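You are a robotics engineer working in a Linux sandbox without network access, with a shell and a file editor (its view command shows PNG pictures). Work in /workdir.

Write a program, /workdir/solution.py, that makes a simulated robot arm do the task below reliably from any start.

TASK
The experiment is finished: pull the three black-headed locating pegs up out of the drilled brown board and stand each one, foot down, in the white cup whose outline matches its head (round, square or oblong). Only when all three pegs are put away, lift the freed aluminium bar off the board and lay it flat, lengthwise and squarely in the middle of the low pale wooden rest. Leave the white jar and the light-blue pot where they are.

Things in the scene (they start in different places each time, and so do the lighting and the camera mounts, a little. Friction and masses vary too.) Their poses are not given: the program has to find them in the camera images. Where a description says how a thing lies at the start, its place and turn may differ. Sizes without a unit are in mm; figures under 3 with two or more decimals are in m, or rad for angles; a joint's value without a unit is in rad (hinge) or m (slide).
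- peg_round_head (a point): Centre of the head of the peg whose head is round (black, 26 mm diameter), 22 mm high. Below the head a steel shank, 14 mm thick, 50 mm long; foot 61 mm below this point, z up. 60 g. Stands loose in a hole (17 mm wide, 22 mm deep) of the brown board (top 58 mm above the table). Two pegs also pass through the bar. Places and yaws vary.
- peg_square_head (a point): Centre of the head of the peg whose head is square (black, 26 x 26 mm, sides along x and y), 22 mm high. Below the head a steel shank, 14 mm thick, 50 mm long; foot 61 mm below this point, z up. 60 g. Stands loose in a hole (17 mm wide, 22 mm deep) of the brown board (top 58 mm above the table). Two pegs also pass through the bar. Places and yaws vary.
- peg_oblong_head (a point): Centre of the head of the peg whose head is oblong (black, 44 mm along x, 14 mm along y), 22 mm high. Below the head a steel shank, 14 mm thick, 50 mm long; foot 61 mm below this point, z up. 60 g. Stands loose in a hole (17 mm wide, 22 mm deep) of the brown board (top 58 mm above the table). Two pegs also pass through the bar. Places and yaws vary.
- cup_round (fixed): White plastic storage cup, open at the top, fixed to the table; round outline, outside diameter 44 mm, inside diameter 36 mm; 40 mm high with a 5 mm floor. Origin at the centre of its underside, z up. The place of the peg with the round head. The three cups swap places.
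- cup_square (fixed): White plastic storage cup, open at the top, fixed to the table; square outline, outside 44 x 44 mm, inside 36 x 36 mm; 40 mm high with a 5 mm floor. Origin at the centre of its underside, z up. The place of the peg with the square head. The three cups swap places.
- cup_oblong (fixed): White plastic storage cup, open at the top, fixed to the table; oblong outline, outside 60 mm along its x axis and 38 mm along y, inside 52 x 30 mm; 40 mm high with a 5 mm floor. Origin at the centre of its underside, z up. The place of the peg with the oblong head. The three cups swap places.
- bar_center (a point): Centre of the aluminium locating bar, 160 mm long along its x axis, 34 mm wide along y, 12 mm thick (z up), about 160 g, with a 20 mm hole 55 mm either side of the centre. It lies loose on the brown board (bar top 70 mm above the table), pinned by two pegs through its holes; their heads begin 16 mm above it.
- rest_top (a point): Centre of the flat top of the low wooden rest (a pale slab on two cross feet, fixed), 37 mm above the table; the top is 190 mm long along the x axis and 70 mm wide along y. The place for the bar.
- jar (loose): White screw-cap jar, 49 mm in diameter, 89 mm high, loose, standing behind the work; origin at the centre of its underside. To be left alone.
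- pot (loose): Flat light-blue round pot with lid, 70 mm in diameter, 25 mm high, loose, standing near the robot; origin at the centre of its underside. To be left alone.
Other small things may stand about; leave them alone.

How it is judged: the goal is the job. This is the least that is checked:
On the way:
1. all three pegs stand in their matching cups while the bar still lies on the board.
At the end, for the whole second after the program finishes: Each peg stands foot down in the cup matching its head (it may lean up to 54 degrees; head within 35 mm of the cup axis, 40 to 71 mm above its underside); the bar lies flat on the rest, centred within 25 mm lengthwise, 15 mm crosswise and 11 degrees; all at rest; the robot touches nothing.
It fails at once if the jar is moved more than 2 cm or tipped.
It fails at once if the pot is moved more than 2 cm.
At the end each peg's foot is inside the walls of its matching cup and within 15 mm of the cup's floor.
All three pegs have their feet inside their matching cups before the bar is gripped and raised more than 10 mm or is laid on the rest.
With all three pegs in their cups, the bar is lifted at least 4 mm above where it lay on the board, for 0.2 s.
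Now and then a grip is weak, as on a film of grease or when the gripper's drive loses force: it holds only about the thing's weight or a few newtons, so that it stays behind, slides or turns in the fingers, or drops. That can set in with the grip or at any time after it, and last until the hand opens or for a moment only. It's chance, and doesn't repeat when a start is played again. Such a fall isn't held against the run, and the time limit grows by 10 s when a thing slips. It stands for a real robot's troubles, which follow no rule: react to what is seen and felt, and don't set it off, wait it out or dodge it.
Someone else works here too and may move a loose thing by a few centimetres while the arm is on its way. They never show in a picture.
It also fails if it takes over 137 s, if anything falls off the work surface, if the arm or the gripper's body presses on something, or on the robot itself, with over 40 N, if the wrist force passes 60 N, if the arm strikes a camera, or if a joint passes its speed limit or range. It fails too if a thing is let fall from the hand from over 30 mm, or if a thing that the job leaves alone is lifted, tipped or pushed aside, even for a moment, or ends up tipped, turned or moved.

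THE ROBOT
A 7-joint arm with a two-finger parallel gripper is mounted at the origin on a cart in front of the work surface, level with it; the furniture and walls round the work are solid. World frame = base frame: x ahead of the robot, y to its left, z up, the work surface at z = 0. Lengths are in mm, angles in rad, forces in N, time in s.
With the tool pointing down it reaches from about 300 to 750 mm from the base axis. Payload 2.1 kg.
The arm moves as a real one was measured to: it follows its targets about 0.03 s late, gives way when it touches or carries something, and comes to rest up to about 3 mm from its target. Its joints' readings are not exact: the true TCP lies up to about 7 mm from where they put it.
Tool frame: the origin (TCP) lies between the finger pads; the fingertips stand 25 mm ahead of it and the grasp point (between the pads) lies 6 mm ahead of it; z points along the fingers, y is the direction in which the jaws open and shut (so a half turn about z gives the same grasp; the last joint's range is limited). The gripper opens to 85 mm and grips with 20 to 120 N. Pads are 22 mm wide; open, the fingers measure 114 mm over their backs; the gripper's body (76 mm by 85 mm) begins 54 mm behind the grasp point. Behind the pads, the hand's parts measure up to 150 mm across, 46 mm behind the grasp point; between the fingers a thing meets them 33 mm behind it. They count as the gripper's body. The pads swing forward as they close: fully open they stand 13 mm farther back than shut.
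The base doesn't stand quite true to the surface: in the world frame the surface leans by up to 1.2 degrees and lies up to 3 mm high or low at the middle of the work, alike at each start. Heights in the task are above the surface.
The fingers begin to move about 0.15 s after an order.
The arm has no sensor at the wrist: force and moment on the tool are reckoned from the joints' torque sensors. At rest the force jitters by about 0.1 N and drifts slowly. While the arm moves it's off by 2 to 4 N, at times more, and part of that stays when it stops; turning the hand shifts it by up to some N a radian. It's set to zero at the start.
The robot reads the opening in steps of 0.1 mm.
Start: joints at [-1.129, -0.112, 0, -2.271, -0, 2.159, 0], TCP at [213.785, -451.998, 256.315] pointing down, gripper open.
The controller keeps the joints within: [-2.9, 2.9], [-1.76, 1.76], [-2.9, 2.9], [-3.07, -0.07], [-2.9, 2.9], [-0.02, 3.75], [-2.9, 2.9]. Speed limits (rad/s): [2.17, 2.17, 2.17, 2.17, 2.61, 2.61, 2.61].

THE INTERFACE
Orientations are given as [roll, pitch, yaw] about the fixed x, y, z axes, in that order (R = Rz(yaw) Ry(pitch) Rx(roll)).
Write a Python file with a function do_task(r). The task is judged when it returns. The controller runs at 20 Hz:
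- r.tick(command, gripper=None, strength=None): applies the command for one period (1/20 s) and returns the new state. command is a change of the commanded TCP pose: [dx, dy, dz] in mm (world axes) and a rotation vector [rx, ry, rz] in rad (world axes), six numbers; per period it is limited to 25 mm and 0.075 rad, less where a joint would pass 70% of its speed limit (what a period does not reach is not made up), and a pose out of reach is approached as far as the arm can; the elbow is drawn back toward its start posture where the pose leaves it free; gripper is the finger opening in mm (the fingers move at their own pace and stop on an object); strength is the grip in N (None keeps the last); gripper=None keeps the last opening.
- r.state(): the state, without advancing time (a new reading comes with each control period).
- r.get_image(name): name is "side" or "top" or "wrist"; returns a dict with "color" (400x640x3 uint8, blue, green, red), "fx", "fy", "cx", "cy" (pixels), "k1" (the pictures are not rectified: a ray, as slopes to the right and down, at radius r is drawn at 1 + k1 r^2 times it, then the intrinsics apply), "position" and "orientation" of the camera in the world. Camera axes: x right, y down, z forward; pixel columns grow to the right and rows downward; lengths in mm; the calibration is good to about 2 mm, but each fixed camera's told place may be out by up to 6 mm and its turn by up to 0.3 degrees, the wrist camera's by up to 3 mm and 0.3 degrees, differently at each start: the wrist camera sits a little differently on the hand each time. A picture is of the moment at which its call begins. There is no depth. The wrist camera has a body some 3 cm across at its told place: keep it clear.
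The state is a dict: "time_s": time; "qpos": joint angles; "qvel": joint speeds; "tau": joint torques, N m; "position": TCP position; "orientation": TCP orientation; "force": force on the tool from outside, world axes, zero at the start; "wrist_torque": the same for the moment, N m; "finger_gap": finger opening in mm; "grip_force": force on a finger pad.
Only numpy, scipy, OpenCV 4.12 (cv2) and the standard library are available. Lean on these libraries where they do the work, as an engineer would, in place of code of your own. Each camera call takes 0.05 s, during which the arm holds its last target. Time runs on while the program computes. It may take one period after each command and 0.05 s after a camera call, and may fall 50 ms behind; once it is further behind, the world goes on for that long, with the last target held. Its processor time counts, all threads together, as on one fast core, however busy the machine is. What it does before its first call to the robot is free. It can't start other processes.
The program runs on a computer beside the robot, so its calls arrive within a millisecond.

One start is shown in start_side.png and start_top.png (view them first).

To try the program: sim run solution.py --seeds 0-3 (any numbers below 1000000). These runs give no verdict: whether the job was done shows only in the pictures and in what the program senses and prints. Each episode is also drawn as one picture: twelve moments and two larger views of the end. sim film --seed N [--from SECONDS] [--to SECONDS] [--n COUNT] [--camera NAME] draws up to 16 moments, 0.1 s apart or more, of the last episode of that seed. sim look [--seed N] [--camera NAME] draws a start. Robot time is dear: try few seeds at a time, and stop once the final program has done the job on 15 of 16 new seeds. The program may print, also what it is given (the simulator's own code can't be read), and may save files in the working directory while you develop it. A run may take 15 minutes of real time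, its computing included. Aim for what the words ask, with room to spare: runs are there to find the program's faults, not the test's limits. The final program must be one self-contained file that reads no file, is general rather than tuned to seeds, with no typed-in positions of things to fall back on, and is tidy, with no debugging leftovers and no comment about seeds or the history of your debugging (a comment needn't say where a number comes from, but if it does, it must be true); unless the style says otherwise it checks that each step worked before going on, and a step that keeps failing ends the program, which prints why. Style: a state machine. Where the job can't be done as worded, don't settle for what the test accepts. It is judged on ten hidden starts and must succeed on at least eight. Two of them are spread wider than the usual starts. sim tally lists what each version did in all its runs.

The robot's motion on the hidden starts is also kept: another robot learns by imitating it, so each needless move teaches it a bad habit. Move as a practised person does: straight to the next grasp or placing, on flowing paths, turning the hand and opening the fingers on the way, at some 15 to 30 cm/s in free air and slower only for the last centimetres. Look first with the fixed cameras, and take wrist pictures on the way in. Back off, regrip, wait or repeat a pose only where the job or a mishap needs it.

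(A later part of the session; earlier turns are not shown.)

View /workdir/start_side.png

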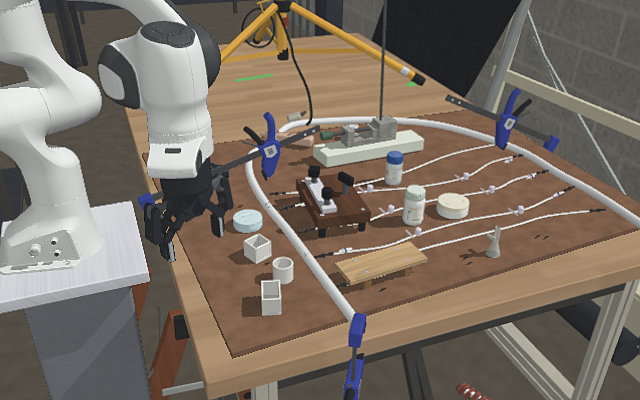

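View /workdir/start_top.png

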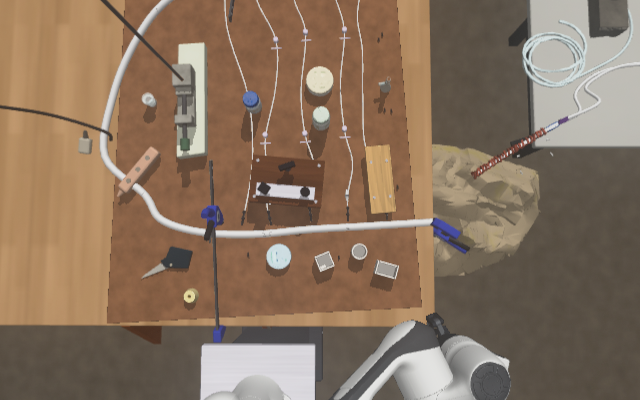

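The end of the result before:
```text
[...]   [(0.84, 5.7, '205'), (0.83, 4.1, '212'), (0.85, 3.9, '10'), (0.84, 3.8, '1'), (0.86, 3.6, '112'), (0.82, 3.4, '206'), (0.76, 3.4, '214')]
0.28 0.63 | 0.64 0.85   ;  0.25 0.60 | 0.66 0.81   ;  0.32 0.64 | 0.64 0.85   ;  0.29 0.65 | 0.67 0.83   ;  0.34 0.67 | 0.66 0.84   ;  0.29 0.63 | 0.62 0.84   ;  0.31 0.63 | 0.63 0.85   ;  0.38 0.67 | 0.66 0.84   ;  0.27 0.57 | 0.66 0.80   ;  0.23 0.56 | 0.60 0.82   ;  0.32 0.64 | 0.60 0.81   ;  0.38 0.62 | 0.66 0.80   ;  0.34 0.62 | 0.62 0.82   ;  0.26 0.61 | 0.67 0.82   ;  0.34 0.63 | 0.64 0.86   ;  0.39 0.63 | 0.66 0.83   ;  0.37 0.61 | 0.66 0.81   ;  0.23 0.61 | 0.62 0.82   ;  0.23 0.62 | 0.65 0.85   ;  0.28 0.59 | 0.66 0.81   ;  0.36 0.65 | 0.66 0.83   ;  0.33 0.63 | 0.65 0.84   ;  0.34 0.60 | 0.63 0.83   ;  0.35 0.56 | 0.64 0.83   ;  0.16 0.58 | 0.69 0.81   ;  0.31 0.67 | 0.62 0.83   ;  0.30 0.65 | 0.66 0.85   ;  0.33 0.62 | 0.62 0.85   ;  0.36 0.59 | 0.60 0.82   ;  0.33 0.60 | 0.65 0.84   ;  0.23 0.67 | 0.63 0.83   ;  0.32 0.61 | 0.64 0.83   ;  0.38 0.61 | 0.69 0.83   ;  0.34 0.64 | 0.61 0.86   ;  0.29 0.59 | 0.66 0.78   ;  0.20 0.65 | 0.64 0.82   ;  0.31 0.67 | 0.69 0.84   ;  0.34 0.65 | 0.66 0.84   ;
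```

```bash
cd /workdir; cat p2_arm.py; awk 'length>115{print FILENAME":"FNR": "length}' p1_vision.py p1b_fallen.py p2_arm.py p2b_plan.py p3_job.py
```

```bash
cd /workdir; cat p3_job.py
```

```text


# ---------------------------------------------------------------- motion

PERIOD, LAG = 0.05, 0.03
TRIM_GAIN = 0.04                    # share of the tracking error made up per period
SPEED, TURN_SPEED, WRIST_SPEED = 170.0, 0.7, 0.85   # mean speeds of a stroke; its peaks are 1.9 times these
GRIP_STRENGTH, FIRM = 50.0, 20.0
FINGERTIP = 25.0                    # ahead of the TCP


class Mishap(Exception):
    """A step did not work."""


def tool_rotation(pose):
    return Rotation.from_euler("xyz", (np.pi, pose[4], pose[3]))


def make_pose(position, yaw=0.0, pitch=0.0):
    return np.array([*position, yaw, pitch], float)


def way_to(pose, position, rotation):
    """Shift and rotation vector that lead from a position and rotation to the pose."""
    return np.append(pose[:3] - position, (tool_rotation(pose) * rotation.inv()).as_rotvec())


def pad_setback(opening):
    """How far the fingertips stand back from where they are when shut."""
    return 13 * (max(opening - 10, 0) / 75) ** 2


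def progress(phase):
    """Share of a minimum-jerk stroke done at this share of its time."""
    phase = np.clip(phase, 0, 1)
    return phase ** 3 * (10 - 15 * phase + 6 * phase ** 2)


def phase_at(part, whole):
    """Share of its time that a stroke of length `whole` needs to cover `part`."""
    phases = np.linspace(0, 1, 41)
    return np.interp(part / max(whole, 1e-6), progress(phases), phases)


def spread(change):
    """About how far a change of pose moves the fingers in plan."""
    return np.linalg.norm(change * (1, 1, 0, 50, 60))


def stroke_time(change):
    length, turn = np.linalg.norm(change[:3]), np.linalg.norm(change[3:])
    return max(length / SPEED, np.sqrt(length / 100), turn / TURN_SPEED, np.sqrt(turn), 2 * PERIOD)


class Arm:
    """Moves the tool, posed as (x, y, z, yaw, pitch), by a sum of smooth overlapping strokes."""

    def __init__(self, robot):
        self.robot = robot
        self.state = robot.state()
        self.pose = make_pose(self.state["position"], self.state["orientation"][2])
        self.goal = self.pose.copy()
        self.error = np.zeros(6)
        self.strokes = []
        self.clock = 0.0
        self.opening = 85.0
        self.holding = False
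        self.last_held = self.pose      # the pose at which a thing was last felt between the pads
        self.forces = [np.array(self.state["force"])] * 8

    def add(self, change, duration=None, delay=0.0):
        self.strokes.append((self.clock + delay, duration or stroke_time(change), change))
        self.goal = self.goal + change

    def halt(self):
        self.strokes, self.goal = [], self.pose.copy()

    def brake(self):
        """Drop the plan and come to rest along the second half of a stroke."""
        velocity = (self.planned(self.clock + PERIOD) - self.planned(self.clock)) / PERIOD
        duration = np.clip(np.hypot(spread(velocity), velocity[2]) / 500, 0.25, 0.6)
        change = velocity * duration / 1.875
        self.strokes, self.goal = [(self.clock - duration / 2, duration, change)], self.pose + change / 2

    def planned(self, clock):
        return self.goal - sum(change * (1 - progress((clock - start) / duration))
                               for start, duration, change in self.strokes)

    def time_left(self):
        return max((start + duration - self.clock for start, duration, _ in self.strokes), default=0.0)

    def step(self):
        """One control period along the planned strokes."""
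        self.clock += PERIOD
        self.strokes = [s for s in self.strokes if s[0] + s[1] > self.clock]
        before, self.pose = self.pose, self.planned(self.clock)
        command = way_to(self.pose, before[:3], tool_rotation(before))
        if self.strokes:
            command += TRIM_GAIN * self.error
        self.state = self.robot.tick(command, self.opening, GRIP_STRENGTH)
        self.error = way_to(self.pose + (before - self.pose) * LAG / PERIOD, self.state["position"],
                            Rotation.from_euler("xyz", self.state["orientation"]))
        self.forces = self.forces[1:] + [np.array(self.state["force"])]
        if self.state["grip_force"] > 0.1 and self.state["finger_gap"] > 10:
            self.last_held = self.pose
        if self.holding and self.state["finger_gap"] < 6:
            self.holding = False
            raise Mishap("it slipped out of the fingers")

    def push(self):
        """The force on the tool that has newly set in."""
        return self.forces[-1] - np.median(self.forces[:5], axis=0)

    def rise(self, height):
        if height > self.goal[2]:
            self.add(make_pose(UP * (height - self.goal[2])))

    def travel(self, goal, leave, cruise, arrive):
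        """Plan an arc: straight up to height `leave`, across at `cruise`, straight down from `arrive`."""
        self.rise(cruise)
        delay = 0.0
        while self.planned(self.clock + delay)[2] < min(leave, self.goal[2] - 1):
            delay += PERIOD
        across = goal - self.goal
        across[2] = cruise - self.goal[2]
        wrist_turn = abs(across[3] - bearing(goal) + bearing(self.goal))
        duration = max(stroke_time(across), wrist_turn / WRIST_SPEED)
        tail = duration * min(phase_at(1.5, spread(across)), 0.3)
        delay = max(delay - tail, 0.0)
        self.add(across, duration, delay)
        down = goal - self.goal
        descent = 1.3 * stroke_time(down)
        lead = descent * phase_at(cruise - arrive, -down[2])
        self.add(down, descent, max(delay + duration - tail - lead, 0.0))

    def lift_off(self):
        """Go through the first millimetres of a lift, checking that the grip stays firm."""
        start = self.pose[2]
        while self.strokes and self.pose[2] < start + 8:
            self.step()
            if self.state["grip_force"] < FIRM:
                raise Mishap("the grip went weak")

    def run_until_near(self, gap):
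        """Go on until the tool is within `gap` of the goal in plan and has all but turned."""
        while spread(self.goal - self.pose) > gap:
            self.step()
            if np.linalg.norm(self.push()) > 22 and np.linalg.norm(self.forces[-1]) > 22:
                self.halt()
                raise Mishap("the hand ran into something")

    def run_until_above(self, height):
        while self.strokes and self.pose[2] < height:
            self.step()

    def glance(self):
        """A wrist picture in passing; the steps on either side make up for the period it takes."""
        self.clock += PERIOD / 2
        self.step()
        self.clock += PERIOD / 2
        return View(self.robot.get_image("wrist"))

    def run_until_in_view(self):
        """Go on until the camera sees the goal between the fingers, or short of them."""
        while self.strokes:
            ahead, aside, _ = (self.goal - self.planned(self.clock + PERIOD))[:3] @ turn_z(self.pose[3])
            if ahead < -20 or (ahead < 25 and abs(aside) < 9):
                return
            self.step()

    def steer(self, change, height):
        """Shift the goal, slowing the descent if need be so that the shift is made above `height`."""
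        duration, wait = max(stroke_time(change), 0.3), PERIOD
        while wait < duration and self.planned(self.clock + wait)[2] > height:
            wait += PERIOD
        slow = np.clip(0.8 * duration / wait, 1, 4) if spread(change) > 6 else 1
        self.strokes = [(self.clock - (self.clock - start) * slow, time * slow, way)
                        for start, time, way in self.strokes]
        self.add(change, duration)

    def finish(self, touch=10.0, early=0.0):
        """Go on until `early` s before the goal, or stop and return True if the tool is pushed up by `touch`."""
        while self.time_left() > early:
            height = self.pose[2]
            self.step()
            fast = abs(height - self.pose[2]) / PERIOD > 42     # the force reads less true then
            if self.push()[2] > touch + 3.5 * fast:
                self.halt()
                return True
        return False

    def set_down(self, depth):
        """Run the planned descent out into a slow one, up to `depth` further; True if it touched."""
        self.add(make_pose(-UP * depth), depth / 17, max(self.time_left() - 0.55, 0.0))
        return self.finish(touch=4.5)

    def press_down(self, height, force, free):
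        """Creep down toward `height` until the tool presses with `force` over the reading `free`."""
        down = make_pose(UP * (height - self.goal[2]))
        self.add(down, 2 * stroke_time(down))
        while self.strokes and self.forces[-1][2] < free + force:
            self.step()
        self.halt()

    def grip(self, least, most):
        """Close on a thing, and check its width and the force on the pads."""
        self.opening = 0.0
        for count in range(25):
            gap = self.state["finger_gap"]
            self.step()
            if abs(gap - self.state["finger_gap"]) < 0.3 and (self.state["grip_force"] > FIRM or count > 9):
                break
        if not least < self.state["finger_gap"] < most:
            raise Mishap(f"the fingers closed to {self.state['finger_gap']:.0f} mm")
        if self.state["grip_force"] < FIRM:
            raise Mishap("the grip is weak")
        self.holding = True

    def release(self):
        """Open far enough to come away, and wait until the thing is free."""
        self.holding, self.opening = False, min(self.state["finger_gap"] + 24, 85.0)
        free = min(self.state["finger_gap"] + 8, self.opening - 1)
        for _ in range(20):
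            if self.state["finger_gap"] > free:
                return
            self.step()
        raise Mishap("the fingers did not open")
p1_vision.py:314: 119
p1b_fallen.py:25: 116
p1b_fallen.py:84: 116
p1b_fallen.py:110: 116
p3_job.py:49: 117
p3_job.py:453: 119
p3_job.py:472: 117
```

```text


# ---------------------------------------------------------------- the job

PAD_DEPTH = 16.0            # how far the fingertips go past the middle of a head
CRUISE, BAR_CRUISE, TILT_CRUISE, LOOKOUT = 178.0, 135.0, 200.0, 230.0   # TCP heights
MOST_TILT = np.radians(56)
LYING = np.radians(86)
MOST_MISHAPS = 6            # with any one thing
TIME_LIMIT = 130.0


@dataclass
class Grasp:
    pose: np.ndarray
    width: float
    opening: float
    lean: float = 0.0       # of the thing, about the tool's pitch axis
    low: bool = False       # the fingertips go down to what the thing lies on
    direct: bool = True     # the thing can be put in its place without a regrip


def nearest_yaw(yaw, period, start, position):
    """The equivalent of `yaw` nearest to `start` that leaves the last joint room."""
    middle = bearing(position)
    if not period:
        return float(np.clip(start, middle - 1.8, middle + 1.8))
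    options = start + wrap(yaw - start, period) + period * np.arange(-3, 4)
    return min((y for y in options if abs(y - middle) < 2.3), key=lambda y: abs(y - start))


def pads_at(point, depth, yaw, pitch):
    """The pose that puts the lowest part of the pads `depth` below the point."""
    pose = make_pose(point - UP * depth, yaw, pitch)
    pose[:3] -= tool_rotation(pose).apply((11 * np.clip(2 * pitch, -1, 1), 0, FINGERTIP))
    return pose


def about_bearing(yaw, position):
    """The same yaw, counted from the middle of the last joint's range."""
    return bearing(position) + wrap(yaw - bearing(position), 2 * np.pi)


def grasps_at(point, terrain, yaw, pitch, width, lean):
    """(cost, grasp) round a point of a fallen thing: wide or narrow, the camera on either side."""
    floor = terrain.under(point)
    room = point[2] - (floor if floor < point[2] + 2 and floor > 30 else 0)
    for (cost, spare), flip in product(((0, 24), (2, 12)), (1, -1)):
        pose = pads_at(point, min(room - 2, PAD_DEPTH), about_bearing(yaw + np.pi * (flip < 0), point), pitch * flip)
        yield cost + 3 * (pose[4] < -0.2), Grasp(pose, width, min(width + spare, 85), lean * flip, low=room < 24)


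def peg_grasps(peg, terrain):
    """(cost, grasp): by the head with a tilted hand, or else by any part, just to move it clear."""
    options = []
    for along, pitch in product((0, 26, 38, 50), np.radians((-40, -20, 0, 15, 30, 36, 42, 48))):
        if abs(pitch - peg.lean + LYING) > MOST_TILT and (along or abs(peg.lean - pitch) > MOST_TILT):
            continue
        point = peg.position - along * peg.axis()
        for cost, grasp in grasps_at(point, terrain, peg.yaw, pitch, 14 if along else peg.width, peg.lean):
            grasp.direct = not along and abs(peg.lean - pitch) < MOST_TILT
            cost += 8 * abs(pitch - min(peg.lean, 0.75)) if grasp.direct else 25 + 8 * abs(pitch) + along / 20
            options.append((cost, grasp))
    if abs(peg.lean - LYING) < 0.3:
        endwise = grasps_at(peg.position - 25 * peg.axis(), terrain, peg.yaw + np.pi / 2, 0, 72, 0)
        options += [(cost + 40, replace(grasp, direct=False)) for cost, grasp in endwise]
    return options


def bar_grasps(bar, terrain):
    """(cost, grasp) across the bar, best at its middle."""
    lengthwise = Rotation.from_euler("ZY", (bar.yaw, bar.lean)).apply((1, 0, 0))
    pitch = np.clip(bar.lean, -0.7, 0.7)
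    return [(cost + abs(along) / 5, replace(grasp, low=True))
            for along in range(-72, 73, 12) for cost, grasp in
            grasps_at(bar.position + along * lengthwise, terrain, bar.yaw, pitch, bar.width, bar.lean)]


class Job:
    """The state machine: each state is a method that returns the next, or raises a Mishap."""

    def __init__(self, robot):
        self.robot = robot
        self.arm = Arm(robot)
        self.home, self.posture = self.arm.pose.copy(), np.array(self.arm.state["qpos"])
        self.top = self.rest = self.board = None
        self.things, self.cups = {}, {}
        self.corrections = []       # wrist camera's finding minus top camera's
        self.seen_close = set()     # things whose sighting comes from the wrist camera
        self.done, self.confirmed = set(), set()
        self.name, self.grasp, self.in_hand = "layout", None, None
        self.mishaps = Counter()
        self.tried = []             # poses from which fallen things have been grasped
        self.retrying = False
        self.force_at_grip = 0.0

    def run(self):
        state = self.survey
        while state:
            try:
                state = state()
            except Mishap as mishap:
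                print(f"{self.arm.state['time_s']:.1f} s, {self.name}, {state.__name__}: {mishap}")
                self.mishaps[self.name] += 1
                state = self.recover
            if self.mishaps[self.name] > MOST_MISHAPS:
                return print(f"Stopped: this step keeps failing ({self.name}).")
            if state and self.arm.state["time_s"] > TIME_LIMIT and not self.arm.holding:
                return print("Stopped: out of time.")
        return print("Done: the pegs stand in their cups and the bar lies on the rest.")

    # ---- states

    def survey(self):
        top, side = self.look("top"), self.look("side")
        bars = find_in_reach(top, top.grey, BAR, BAR_ON_BOARD, 4)
        rests = find_in_reach(top, top.wood, REST, REST_TOP - 4, 4)
        self.top, self.cups = top, find_cups(top, side)
        if not (bars and rests and self.cups):
            raise Mishap("the bar, the rest or a cup is not in sight")
        self.rest, self.things = rests[0], {**find_pegs(top, bars[0]), "bar": bars[0]}
        self.board = board_outline(self.things)
        if min(s.score for s in (self.rest, *self.things.values(), *self.cups.values())) < 0.2:
            raise Mishap("the things cannot be made out")
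        return self.choose

    def choose(self):
        """Pegs nearest the cups go first, so that none is carried past another; then the bar."""
        cups = np.mean([cup.position for cup in self.cups.values()], axis=0)
        left = [kind for kind in HEADS if kind not in self.done]
        self.name = min(left, key=lambda kind: distance(self.things[kind].position, cups), default="bar")
        self.retrying, self.in_hand = False, None
        return self.reach

    def reach(self):
        """Bring the open fingers round a thing that stands or lies level, looking on the way in."""
        arm, thing, is_bar = self.arm, self.where(self.name), self.name == "bar"
        shape = BAR if is_bar else HEADS[self.name]
        yaw = nearest_yaw(thing.yaw, shape.period, arm.goal[3], thing.position)
        pose = pads_at(thing.position, -4 if is_bar else PAD_DEPTH, yaw, 0)
        self.grasp = Grasp(pose, shape.size[1], shape.size[1] + 26, low=is_bar)
        above = thing.position[2] + shape.size[2] / 2 + FINGERTIP
        view = self.approach(above, 45 if is_bar else 12 if self.corrections else 22)
        seen = find_bar(view, thing) if is_bar else view.find(view.black, shape, thing.position, 27)[0]
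        if seen.score < 0.3 or self.retrying and not is_bar and distance(seen.position, thing.position) > 9:
            self.grasp = None
            raise Mishap("it is not where it was")
        change = make_pose(seen.position - thing.position, wrap(seen.yaw - thing.yaw, shape.period))
        arm.steer(change, above)
        self.grasp.pose = pose + change
        if not is_bar and self.name not in self.seen_close:
            self.corrections.append(seen.position - self.things[self.name].position)
        self.things[self.name] = seen
        self.seen_close.add(self.name)
        return self.take

    def take(self):
        arm, grasp, thing = self.arm, self.grasp, self.things[self.name]
        if not (grasp.low or thing.width):
            if arm.finish(early=0.2):
                raise Mishap("the fingers met something on the way down")
        elif arm.set_down(22 if grasp.low else 10):
            swing = (pad_setback(grasp.opening) - pad_setback(grasp.width)) * np.cos(grasp.pose[4])
            arm.add(make_pose(UP * (arm.state["position"][2] + swing + 1 - arm.goal[2])), 0.25)
        if self.name == "bar":
            arm.opening = 0.0
            arm.step()
            if not thing.width:
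                thing = centred_by_ends(self.look("wrist"), thing)
            doubtful = self.pegs_in_doubt()
            if doubtful:
                self.name, self.grasp = doubtful[0], None
                self.done.remove(self.name)
                raise Mishap("the peg does not show in its cup")
        arm.grip(*((8, grasp.opening - 3) if thing.width else (grasp.width - 5, grasp.width + 4)))
        self.force_at_grip = arm.forces[-1][2]
        self.in_hand = tool_rotation(arm.goal).inv().apply(thing.position - arm.goal[:3])
        if self.name == "bar":
            self.in_hand[2] = FINGERTIP - 6
            return self.lay_bar if arm.state["finger_gap"] > 22 else self.tip_bar
        return self.stand_peg if grasp.direct else self.move_clear

    def stand_peg(self):
        """Carry the peg to its cup and lower it until its foot is felt on the cup's floor."""
        arm, cup = self.arm, self.corrected(self.cups[self.name])
        head = at_height(cup.position, HEAD_IN_CUP + 8)
        if self.grasp.lean:
            pose = self.tilted_placing(head)
            arm.travel(pose, 130, TILT_CRUISE, pose[2] + 75)
        else:
            pose = self.holding_at(head, nearest_yaw(0, 0, arm.goal[3], head), 0)
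            cruise = self.carry_height(head)
            arm.travel(pose, cruise - 28, cruise, pose[2] + 58)
        arm.lift_off()
        arm.run_until_near(18)
        view = arm.glance()
        seen = view.find(view.white, CUPS[self.name], cup.position, 15, view.hand, yaws=[cup.yaw])[0]
        if seen.score > 0.35:
            arm.steer(make_pose(seen.position - cup.position), pose[2] + 32)
            if not self.grasp.lean:
                self.corrections.append(seen.position - self.cups[self.name].position)
        pose = arm.goal.copy()
        for aside in (8, -8, 15, -15, None):
            touched = arm.set_down(22)
            if not touched or arm.state["position"][2] < pose[2] + 18:
                break
            if aside is None:
                raise Mishap("the foot keeps landing on the rim")
            clear = arm.pose[2] + 10
            arm.travel(pose + make_pose(turn_z(pose[3])[:, 0] * aside), clear, clear, clear)
            arm.run_until_near(1)
        arm.release()
        self.things[self.name] = Sighting(at_height(cup.position, HEAD_IN_CUP), pose[3])
        if not touched:
            raise Mishap("the cup's floor was not felt")
        self.done.add(self.name)
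        return self.choose

    def lay_bar(self):
        arm, rest = self.arm, self.corrected(self.rest)
        yaw = nearest_yaw(rest.yaw, np.pi, arm.goal[3], rest.position)
        pose = self.holding_at(at_height(rest.position, BAR_ON_REST + 11), yaw, arm.goal[4] - self.grasp.lean)
        cruise = BAR_CRUISE + 80 * abs(np.sin(self.grasp.lean))
        arm.travel(pose, cruise - 35, cruise, pose[2] + 30)
        arm.lift_off()
        arm.run_until_near(12)
        if not arm.set_down(22):
            raise Mishap("the rest was not felt")
        if arm.state["position"][2] > pose[2]:
            arm.press_down(pose[2] - 10, 18, arm.forces[0][2])    # levels a bar that has turned in the fingers
        arm.release()
        self.things["bar"] = Sighting(at_height(rest.position, BAR_ON_REST), rest.yaw)
        self.grasp = None
        return self.check_bar

    def tip_bar(self):
        """Stand a bar that is held on edge on the board, and push it over with the inside of a finger."""
        arm, middle = self.arm, self.board.mean(0) + self.shift()
        yaw = nearest_yaw(bearing(self.board[2] - self.board[0]), np.pi, arm.goal[3], middle)
        aside = turn_z(yaw)[:, 1]
        pose = self.holding_at(middle + UP * 30 - 18 * aside, yaw, arm.goal[4] - self.grasp.lean)
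        arm.travel(pose, BAR_CRUISE - 10, BAR_CRUISE + 10, pose[2] + 20)
        arm.run_until_near(12)
        arm.set_down(34)
        arm.release()
        arm.opening = 85.0
        arm.rise(BOARD_TOP + 24 + FINGERTIP - pad_setback(85))
        arm.add(make_pose(52 * aside), 1.3, 0.2)
        arm.finish()
        self.things["bar"], self.grasp = Sighting(middle, yaw), None
        return self.search

    def check_bar(self):
        arm, rest = self.arm, self.corrected(self.rest)
        arm.travel(make_pose(at_height(rest.position, CRUISE - 20), arm.goal[3]), 90, CRUISE - 20, CRUISE - 20)
        arm.finish()
        view = self.look("wrist")
        bar = find_bar(view, self.things["bar"])
        if bar.score < 0.35:
            raise Mishap("the bar is not on the rest")
        seen = view.fit(view.wood, REST, view.fit(view.wood, REST, rest, view.hand), view.hand)
        if seen.score > 0.4:
            self.rest, rest = replace(seen, position=self.rest.position + seen.position - rest.position), seen
        along, across, _ = (bar.position - rest.position) @ turn_z(rest.yaw)
        skew = np.degrees(wrap(bar.yaw - rest.yaw, np.pi))
        print(f"The bar lies {along:.1f} mm along, {across:.1f} mm across and {skew:.1f} degrees off the middle.")
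        self.things["bar"] = bar
        if abs(along) < 11 and abs(across) < 7 and abs(skew) < 5:
            return None
        self.mishaps["bar"] += 1
        return self.reach

    def recover(self):
        """Stop. Try again if the hand is still at the thing's place; otherwise go and find the thing."""
        arm = self.arm
        if self.name == "layout":
            return self.survey
        arm.brake()
        if arm.holding and np.linalg.norm((arm.pose - self.grasp.pose)[:3]) < 40:
            arm.press_down(self.grasp.pose[2], 6, self.force_at_grip)    # snagged or weakly held
            arm.release()
            if not self.things[self.name].width and not self.retrying:
                self.retrying, self.in_hand = True, None
                arm.add(self.grasp.pose - arm.goal, 0.5)
                return self.take
        if arm.holding:
            return self.lay_bar if self.name == "bar" else self.move_clear
        lost_at = arm.last_held if arm.opening == 0 and self.in_hand is not None else arm.pose
        in_place = self.grasp and distance(lost_at, self.grasp.pose) < 8
        self.retrying = in_place and not self.things[self.name].width and not self.retrying
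        self.in_hand = None
        if self.retrying:
            return self.reach
        if self.grasp and not in_place:
            self.things[self.name] = Sighting(lost_at[:3].copy(), 0.0)
        if arm.opening == 0:
            arm.release()
        return self.search

    def search(self):
        """Find the thing where it was lost or, failing that, where the top picture has changed."""
        for spot in self.likely_spots():
            found = self.inspect(spot)
            if found and (found.score < 0.6 or distance(found.position, spot) > 85):
                found = self.inspect(found.position)
            if found:
                break
        else:
            self.grasp = None
            raise Mishap("it cannot be found")
        self.things[self.name] = found
        self.seen_close.add(self.name)
        if self.name != "bar" and self.stands_in_cup(found):
            self.done.add(self.name)
            self.confirmed.add(self.name)
            return self.choose
        return self.reach_fallen if found.width else self.reach

    def reach_fallen(self):
        """Bring the fingers round a thing that lies askew, by the grasp that has most room."""
        arm, thing, terrain = self.arm, self.things[self.name], self.terrain()
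        options = []
        for cost, grasp in (bar_grasps if self.name == "bar" else peg_grasps)(thing, terrain):
            tries = sum(distance(grasp.pose, pose) < 7 for pose in self.tried)
            turn = abs(grasp.pose[3] - arm.goal[3])
            options.append((cost + terrain.clash(grasp.pose, grasp.opening) + 30 * tries + turn / 2, grasp))
        options.sort(key=lambda option: option[0])
        self.grasp = next((grasp for cost, grasp in options if cost < 180 and self.can_reach(grasp.pose)), None)
        if not self.grasp:
            raise Mishap("there is no room to grasp it")
        self.tried.append(self.grasp.pose)
        arm.opening = self.grasp.opening
        pose = self.grasp.pose + make_pose(UP * 10)
        arm.travel(pose + make_pose(UP * 35), 0, TILT_CRUISE - 30, 130)
        arm.add(pose - arm.goal, 1.2, max(arm.time_left() - 0.6, 0.0))
        arm.run_until_near(3)
        return self.take

    def move_clear(self):
        """Lay the peg on open ground, pointing so that a tilted hand can take it and stand it up."""
        arm, peg, terrain = self.arm, self.things[self.name], self.terrain()
        pitch = self.grasp.pose[4]
        if self.grasp.lean:
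            pitch += np.sign(self.grasp.lean) * LYING - self.grasp.lean
        options = []
        for cost, head, yaw in self.open_ground(terrain, 13 if peg.width else HEAD_TO_FOOT):
            pose = self.holding_at(head, about_bearing(self.grasp.pose[3] + yaw - peg.yaw, head), pitch)
            regrip = pads_at(head, 11, about_bearing(yaw, head), LYING / 2)
            cost += terrain.clash(pose, self.grasp.opening) + terrain.clash(regrip, HEADS[self.name].size[0] + 24)
            options.append((cost + 2 * abs(pose[3] - arm.goal[3]), head, pose, regrip))
        for cost, head, pose, regrip in sorted(options, key=lambda option: option[0]):
            if cost < 120 and self.can_reach(pose) and self.can_reach(regrip):
                break
        else:
            raise Mishap("there is no open ground to lay it on")
        arm.travel(pose + make_pose(UP * 10), 130, CRUISE, 130)
        arm.run_until_near(12)
        arm.set_down(26)
        arm.release()
        self.things[self.name], self.grasp = Sighting(head, 0.0), None
        return self.search

    # ---- what the states draw on

    def look(self, camera):
        return View(self.robot.get_image(camera))

    def approach(self, above, room):
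        """Head for the grasp, lined up `room` over the height `above`; returns a picture from the way."""
        arm, pose = self.arm, self.grasp.pose
        if self.retrying or distance(pose, arm.goal) < 60:
            arm.opening = self.grasp.opening
            arm.add(make_pose(at_height(pose, max(arm.goal[2], above + room)), pose[3]) - arm.goal)
            while arm.time_left() > 0.2 or arm.state["finger_gap"] < arm.opening - 6:
                arm.step()
            arm.add(pose - arm.goal)
        else:
            leave = min(arm.pose[2] + 38, BAR_CRUISE)
            arm.travel(pose, leave, CRUISE - 8, above + room)
            arm.run_until_near(200)
            arm.run_until_above(leave)
            arm.opening = self.grasp.opening
            arm.run_until_near(24 if self.corrections else 45)
            arm.run_until_in_view()
        return arm.glance()

    def shift(self):
        """What to add to a place seen from the top to get it in the arm's own reckoning."""
        return np.median(self.corrections, axis=0) if self.corrections else np.zeros(3)

    def corrected(self, sighting):
        return replace(sighting, position=sighting.position + self.shift())

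    def where(self, name):
        return self.things[name] if name in self.seen_close else self.corrected(self.things[name])

    def other_pegs(self):
        return [self.where(kind).position for kind in HEADS if kind != self.name]

    def holding_at(self, position, yaw, pitch):
        """The pose that brings the held thing to this position."""
        pose = make_pose(position, yaw, pitch)
        pose[:3] -= tool_rotation(pose).apply(self.in_hand)
        return pose

    def carry_height(self, goal):
        """A TCP height at which a hanging peg clears the pegs along its way."""
        way = np.linspace(self.arm.pose[:3], goal, 40)
        passed = [head[2] for head in self.other_pegs() if min(distance(head, p) for p in way) < 45]
        return max([CRUISE] + [z + HEAD_TO_FOOT + 40 for z in passed])

    def can_reach(self, pose):
        return joints_after(np.array(self.arm.state["qpos"]), self.posture, self.arm.pose, pose) is not None

    def within_work(self, position, margin):
        corners = np.vstack([self.board, self.rest.position, *(cup.position for cup in self.cups.values())])
        hull = cv2.convexHull(np.float32(corners[:, :2]))
        return cv2.pointPolygonTest(hull, (float(position[0]), float(position[1])), True) > -margin

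    def terrain(self):
        terrain = Terrain(self.top, self.shift())
        terrain.add(self.board + self.shift())
        for shape, sighting in [(REST, self.rest), *zip(CUPS.values(), self.cups.values())]:
            terrain.add(shape.at(self.corrected(sighting).position, sighting.yaw))
        for top, shape in product((self.top, self.look("top")), (JAR, POT)):
            for seen in find_in_reach(top, top.white, shape, shape.size[2] / 2, 6):
                if seen.score > 0.5 and all(distance(seen.position, c.position) > 30 for c in self.cups.values()):
                    terrain.add(shape.points * (1.3, 1.3, 1.6) + self.corrected(seen).position)
        for head in self.other_pegs():
            terrain.add(cylinder(50, 22).at(head, 0))
        if self.name != "bar":
            terrain.add(BAR.at(self.where("bar").position, self.things["bar"].yaw))
        return terrain

    def open_ground(self, terrain, height):
        """(cost, head position, yaw) of the least cluttered places for a lying peg amid the work."""
        middle = np.mean([self.board.mean(0), *(cup.position for cup in self.cups.values())], axis=0)
        heads = np.mgrid[-240:241:12, -240:241:12, :1].reshape(3, -1).T + at_height(middle, height)
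        heads = np.array([head for head in heads if self.within_work(head, 45) and distance(head, (0, 0)) > 330])
        footprint = np.mgrid[-68:21:8, -36:37:8, :1].reshape(3, -1).T
        weights = np.where(abs(footprint[:, 1]) < 15, 0.2, 0.03)
        options = []
        for yaw in np.radians(range(0, 360, 20)):
            clutter = terrain.under(heads[:, None] + footprint @ turn_z(yaw).T) @ weights
            options += [(cost + distance(head, middle) / 20, head, yaw) for cost, head in zip(clutter, heads)]
        return sorted(options, key=lambda option: option[0])[:400]

    def tilted_placing(self, head):
        """The pose with least turning in which the tilted hand has room to hold the peg upright there."""
        terrain, opening = self.terrain(), self.grasp.opening
        pitch = self.grasp.pose[4] - self.grasp.lean
        poses = [self.holding_at(head, bearing(head) + yaw, pitch) for yaw in np.linspace(-3, 3, 25)]
        poses.sort(key=lambda pose: terrain.clash(pose - make_pose(UP * 8), opening) + abs(pose[3] - self.arm.goal[3]))
        for pose in poses:
            if self.can_reach(pose):
                return pose
        raise Mishap("the tilted hand cannot reach the cup")

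    def pegs_in_doubt(self):
        """The pegs whose heads neither fixed camera shows over their cups."""
        doubtful = [kind for kind in HEADS if kind not in self.confirmed]
        for camera in ("side", "top"):
            if doubtful:
                view = self.look(camera)
                doubtful = [kind for kind in doubtful if view.search(
                    view.black, HEADS[kind], at_height(self.cups[kind].position, HEAD_IN_CUP), 36,
                    step=3)[0].score < 0.3]
        return doubtful

    def stands_in_cup(self, peg):
        foot = peg.position - HEAD_TO_FOOT * peg.axis()
        return distance(foot, self.corrected(self.cups[self.name]).position) < 22 and foot[2] < 28 and peg.lean < 0.9

    def likely_spots(self):
        yield self.where(self.name).position
        self.arm.travel(self.home, CRUISE - 30, self.home[2], self.home[2])
        self.arm.finish()
        top = self.look("top")
        new = top.white - self.top.white if self.name == "bar" else top.black - self.top.black
        rays = [top.ray(pixel) for pixel in blobs(new > 0.5, 25)]
        spots = [top.origin + ray * (40 - top.origin[2]) / ray[2] + self.shift() for ray in rays]
        yield from [spot for spot in spots if 280 < distance(spot, (0, 0)) < 760 and self.within_work(spot, 130)
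                    and all(distance(spot, head) > 22 for head in self.other_pegs())][:2]

    def inspect(self, spot):
        """Pass over the spot, and find the thing from two wrist pictures."""
        arm, views = self.arm, []
        yaw = nearest_yaw(0, 0, arm.goal[3], spot)
        stations = [at_height(spot, LOOKOUT) + turn_z(yaw) @ (35, aside, 0) for aside in (-60, 60)]
        for station in sorted(stations, key=lambda station: distance(station, arm.goal)):
            station[:2] *= min(1, 720 / distance(station, (0, 0)))
            arm.travel(make_pose(station, yaw), CRUISE - 30, LOOKOUT, LOOKOUT)
            arm.run_until_near(40)
            arm.run_until_above(CRUISE - 30)
            arm.opening = 85.0
            arm.finish()
            views.append(self.look("wrist"))
        if self.name == "bar":
            return find_fallen_bar(views, spot, self.was_white)
        return find_fallen_peg(views, self.name, spot, self.other_pegs())

    def was_white(self, points):
        """The share of these points at which something low and white lay at the start."""
        white = cv2.dilate(cv2.morphologyEx(self.top.white, cv2.MORPH_OPEN, disc(2)), disc(3))
        return np.mean(sample(white, self.top.project(points - self.shift())[None]) * (points[:, 2] < 35))


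def do_task(r):
    Job(r).run()
```

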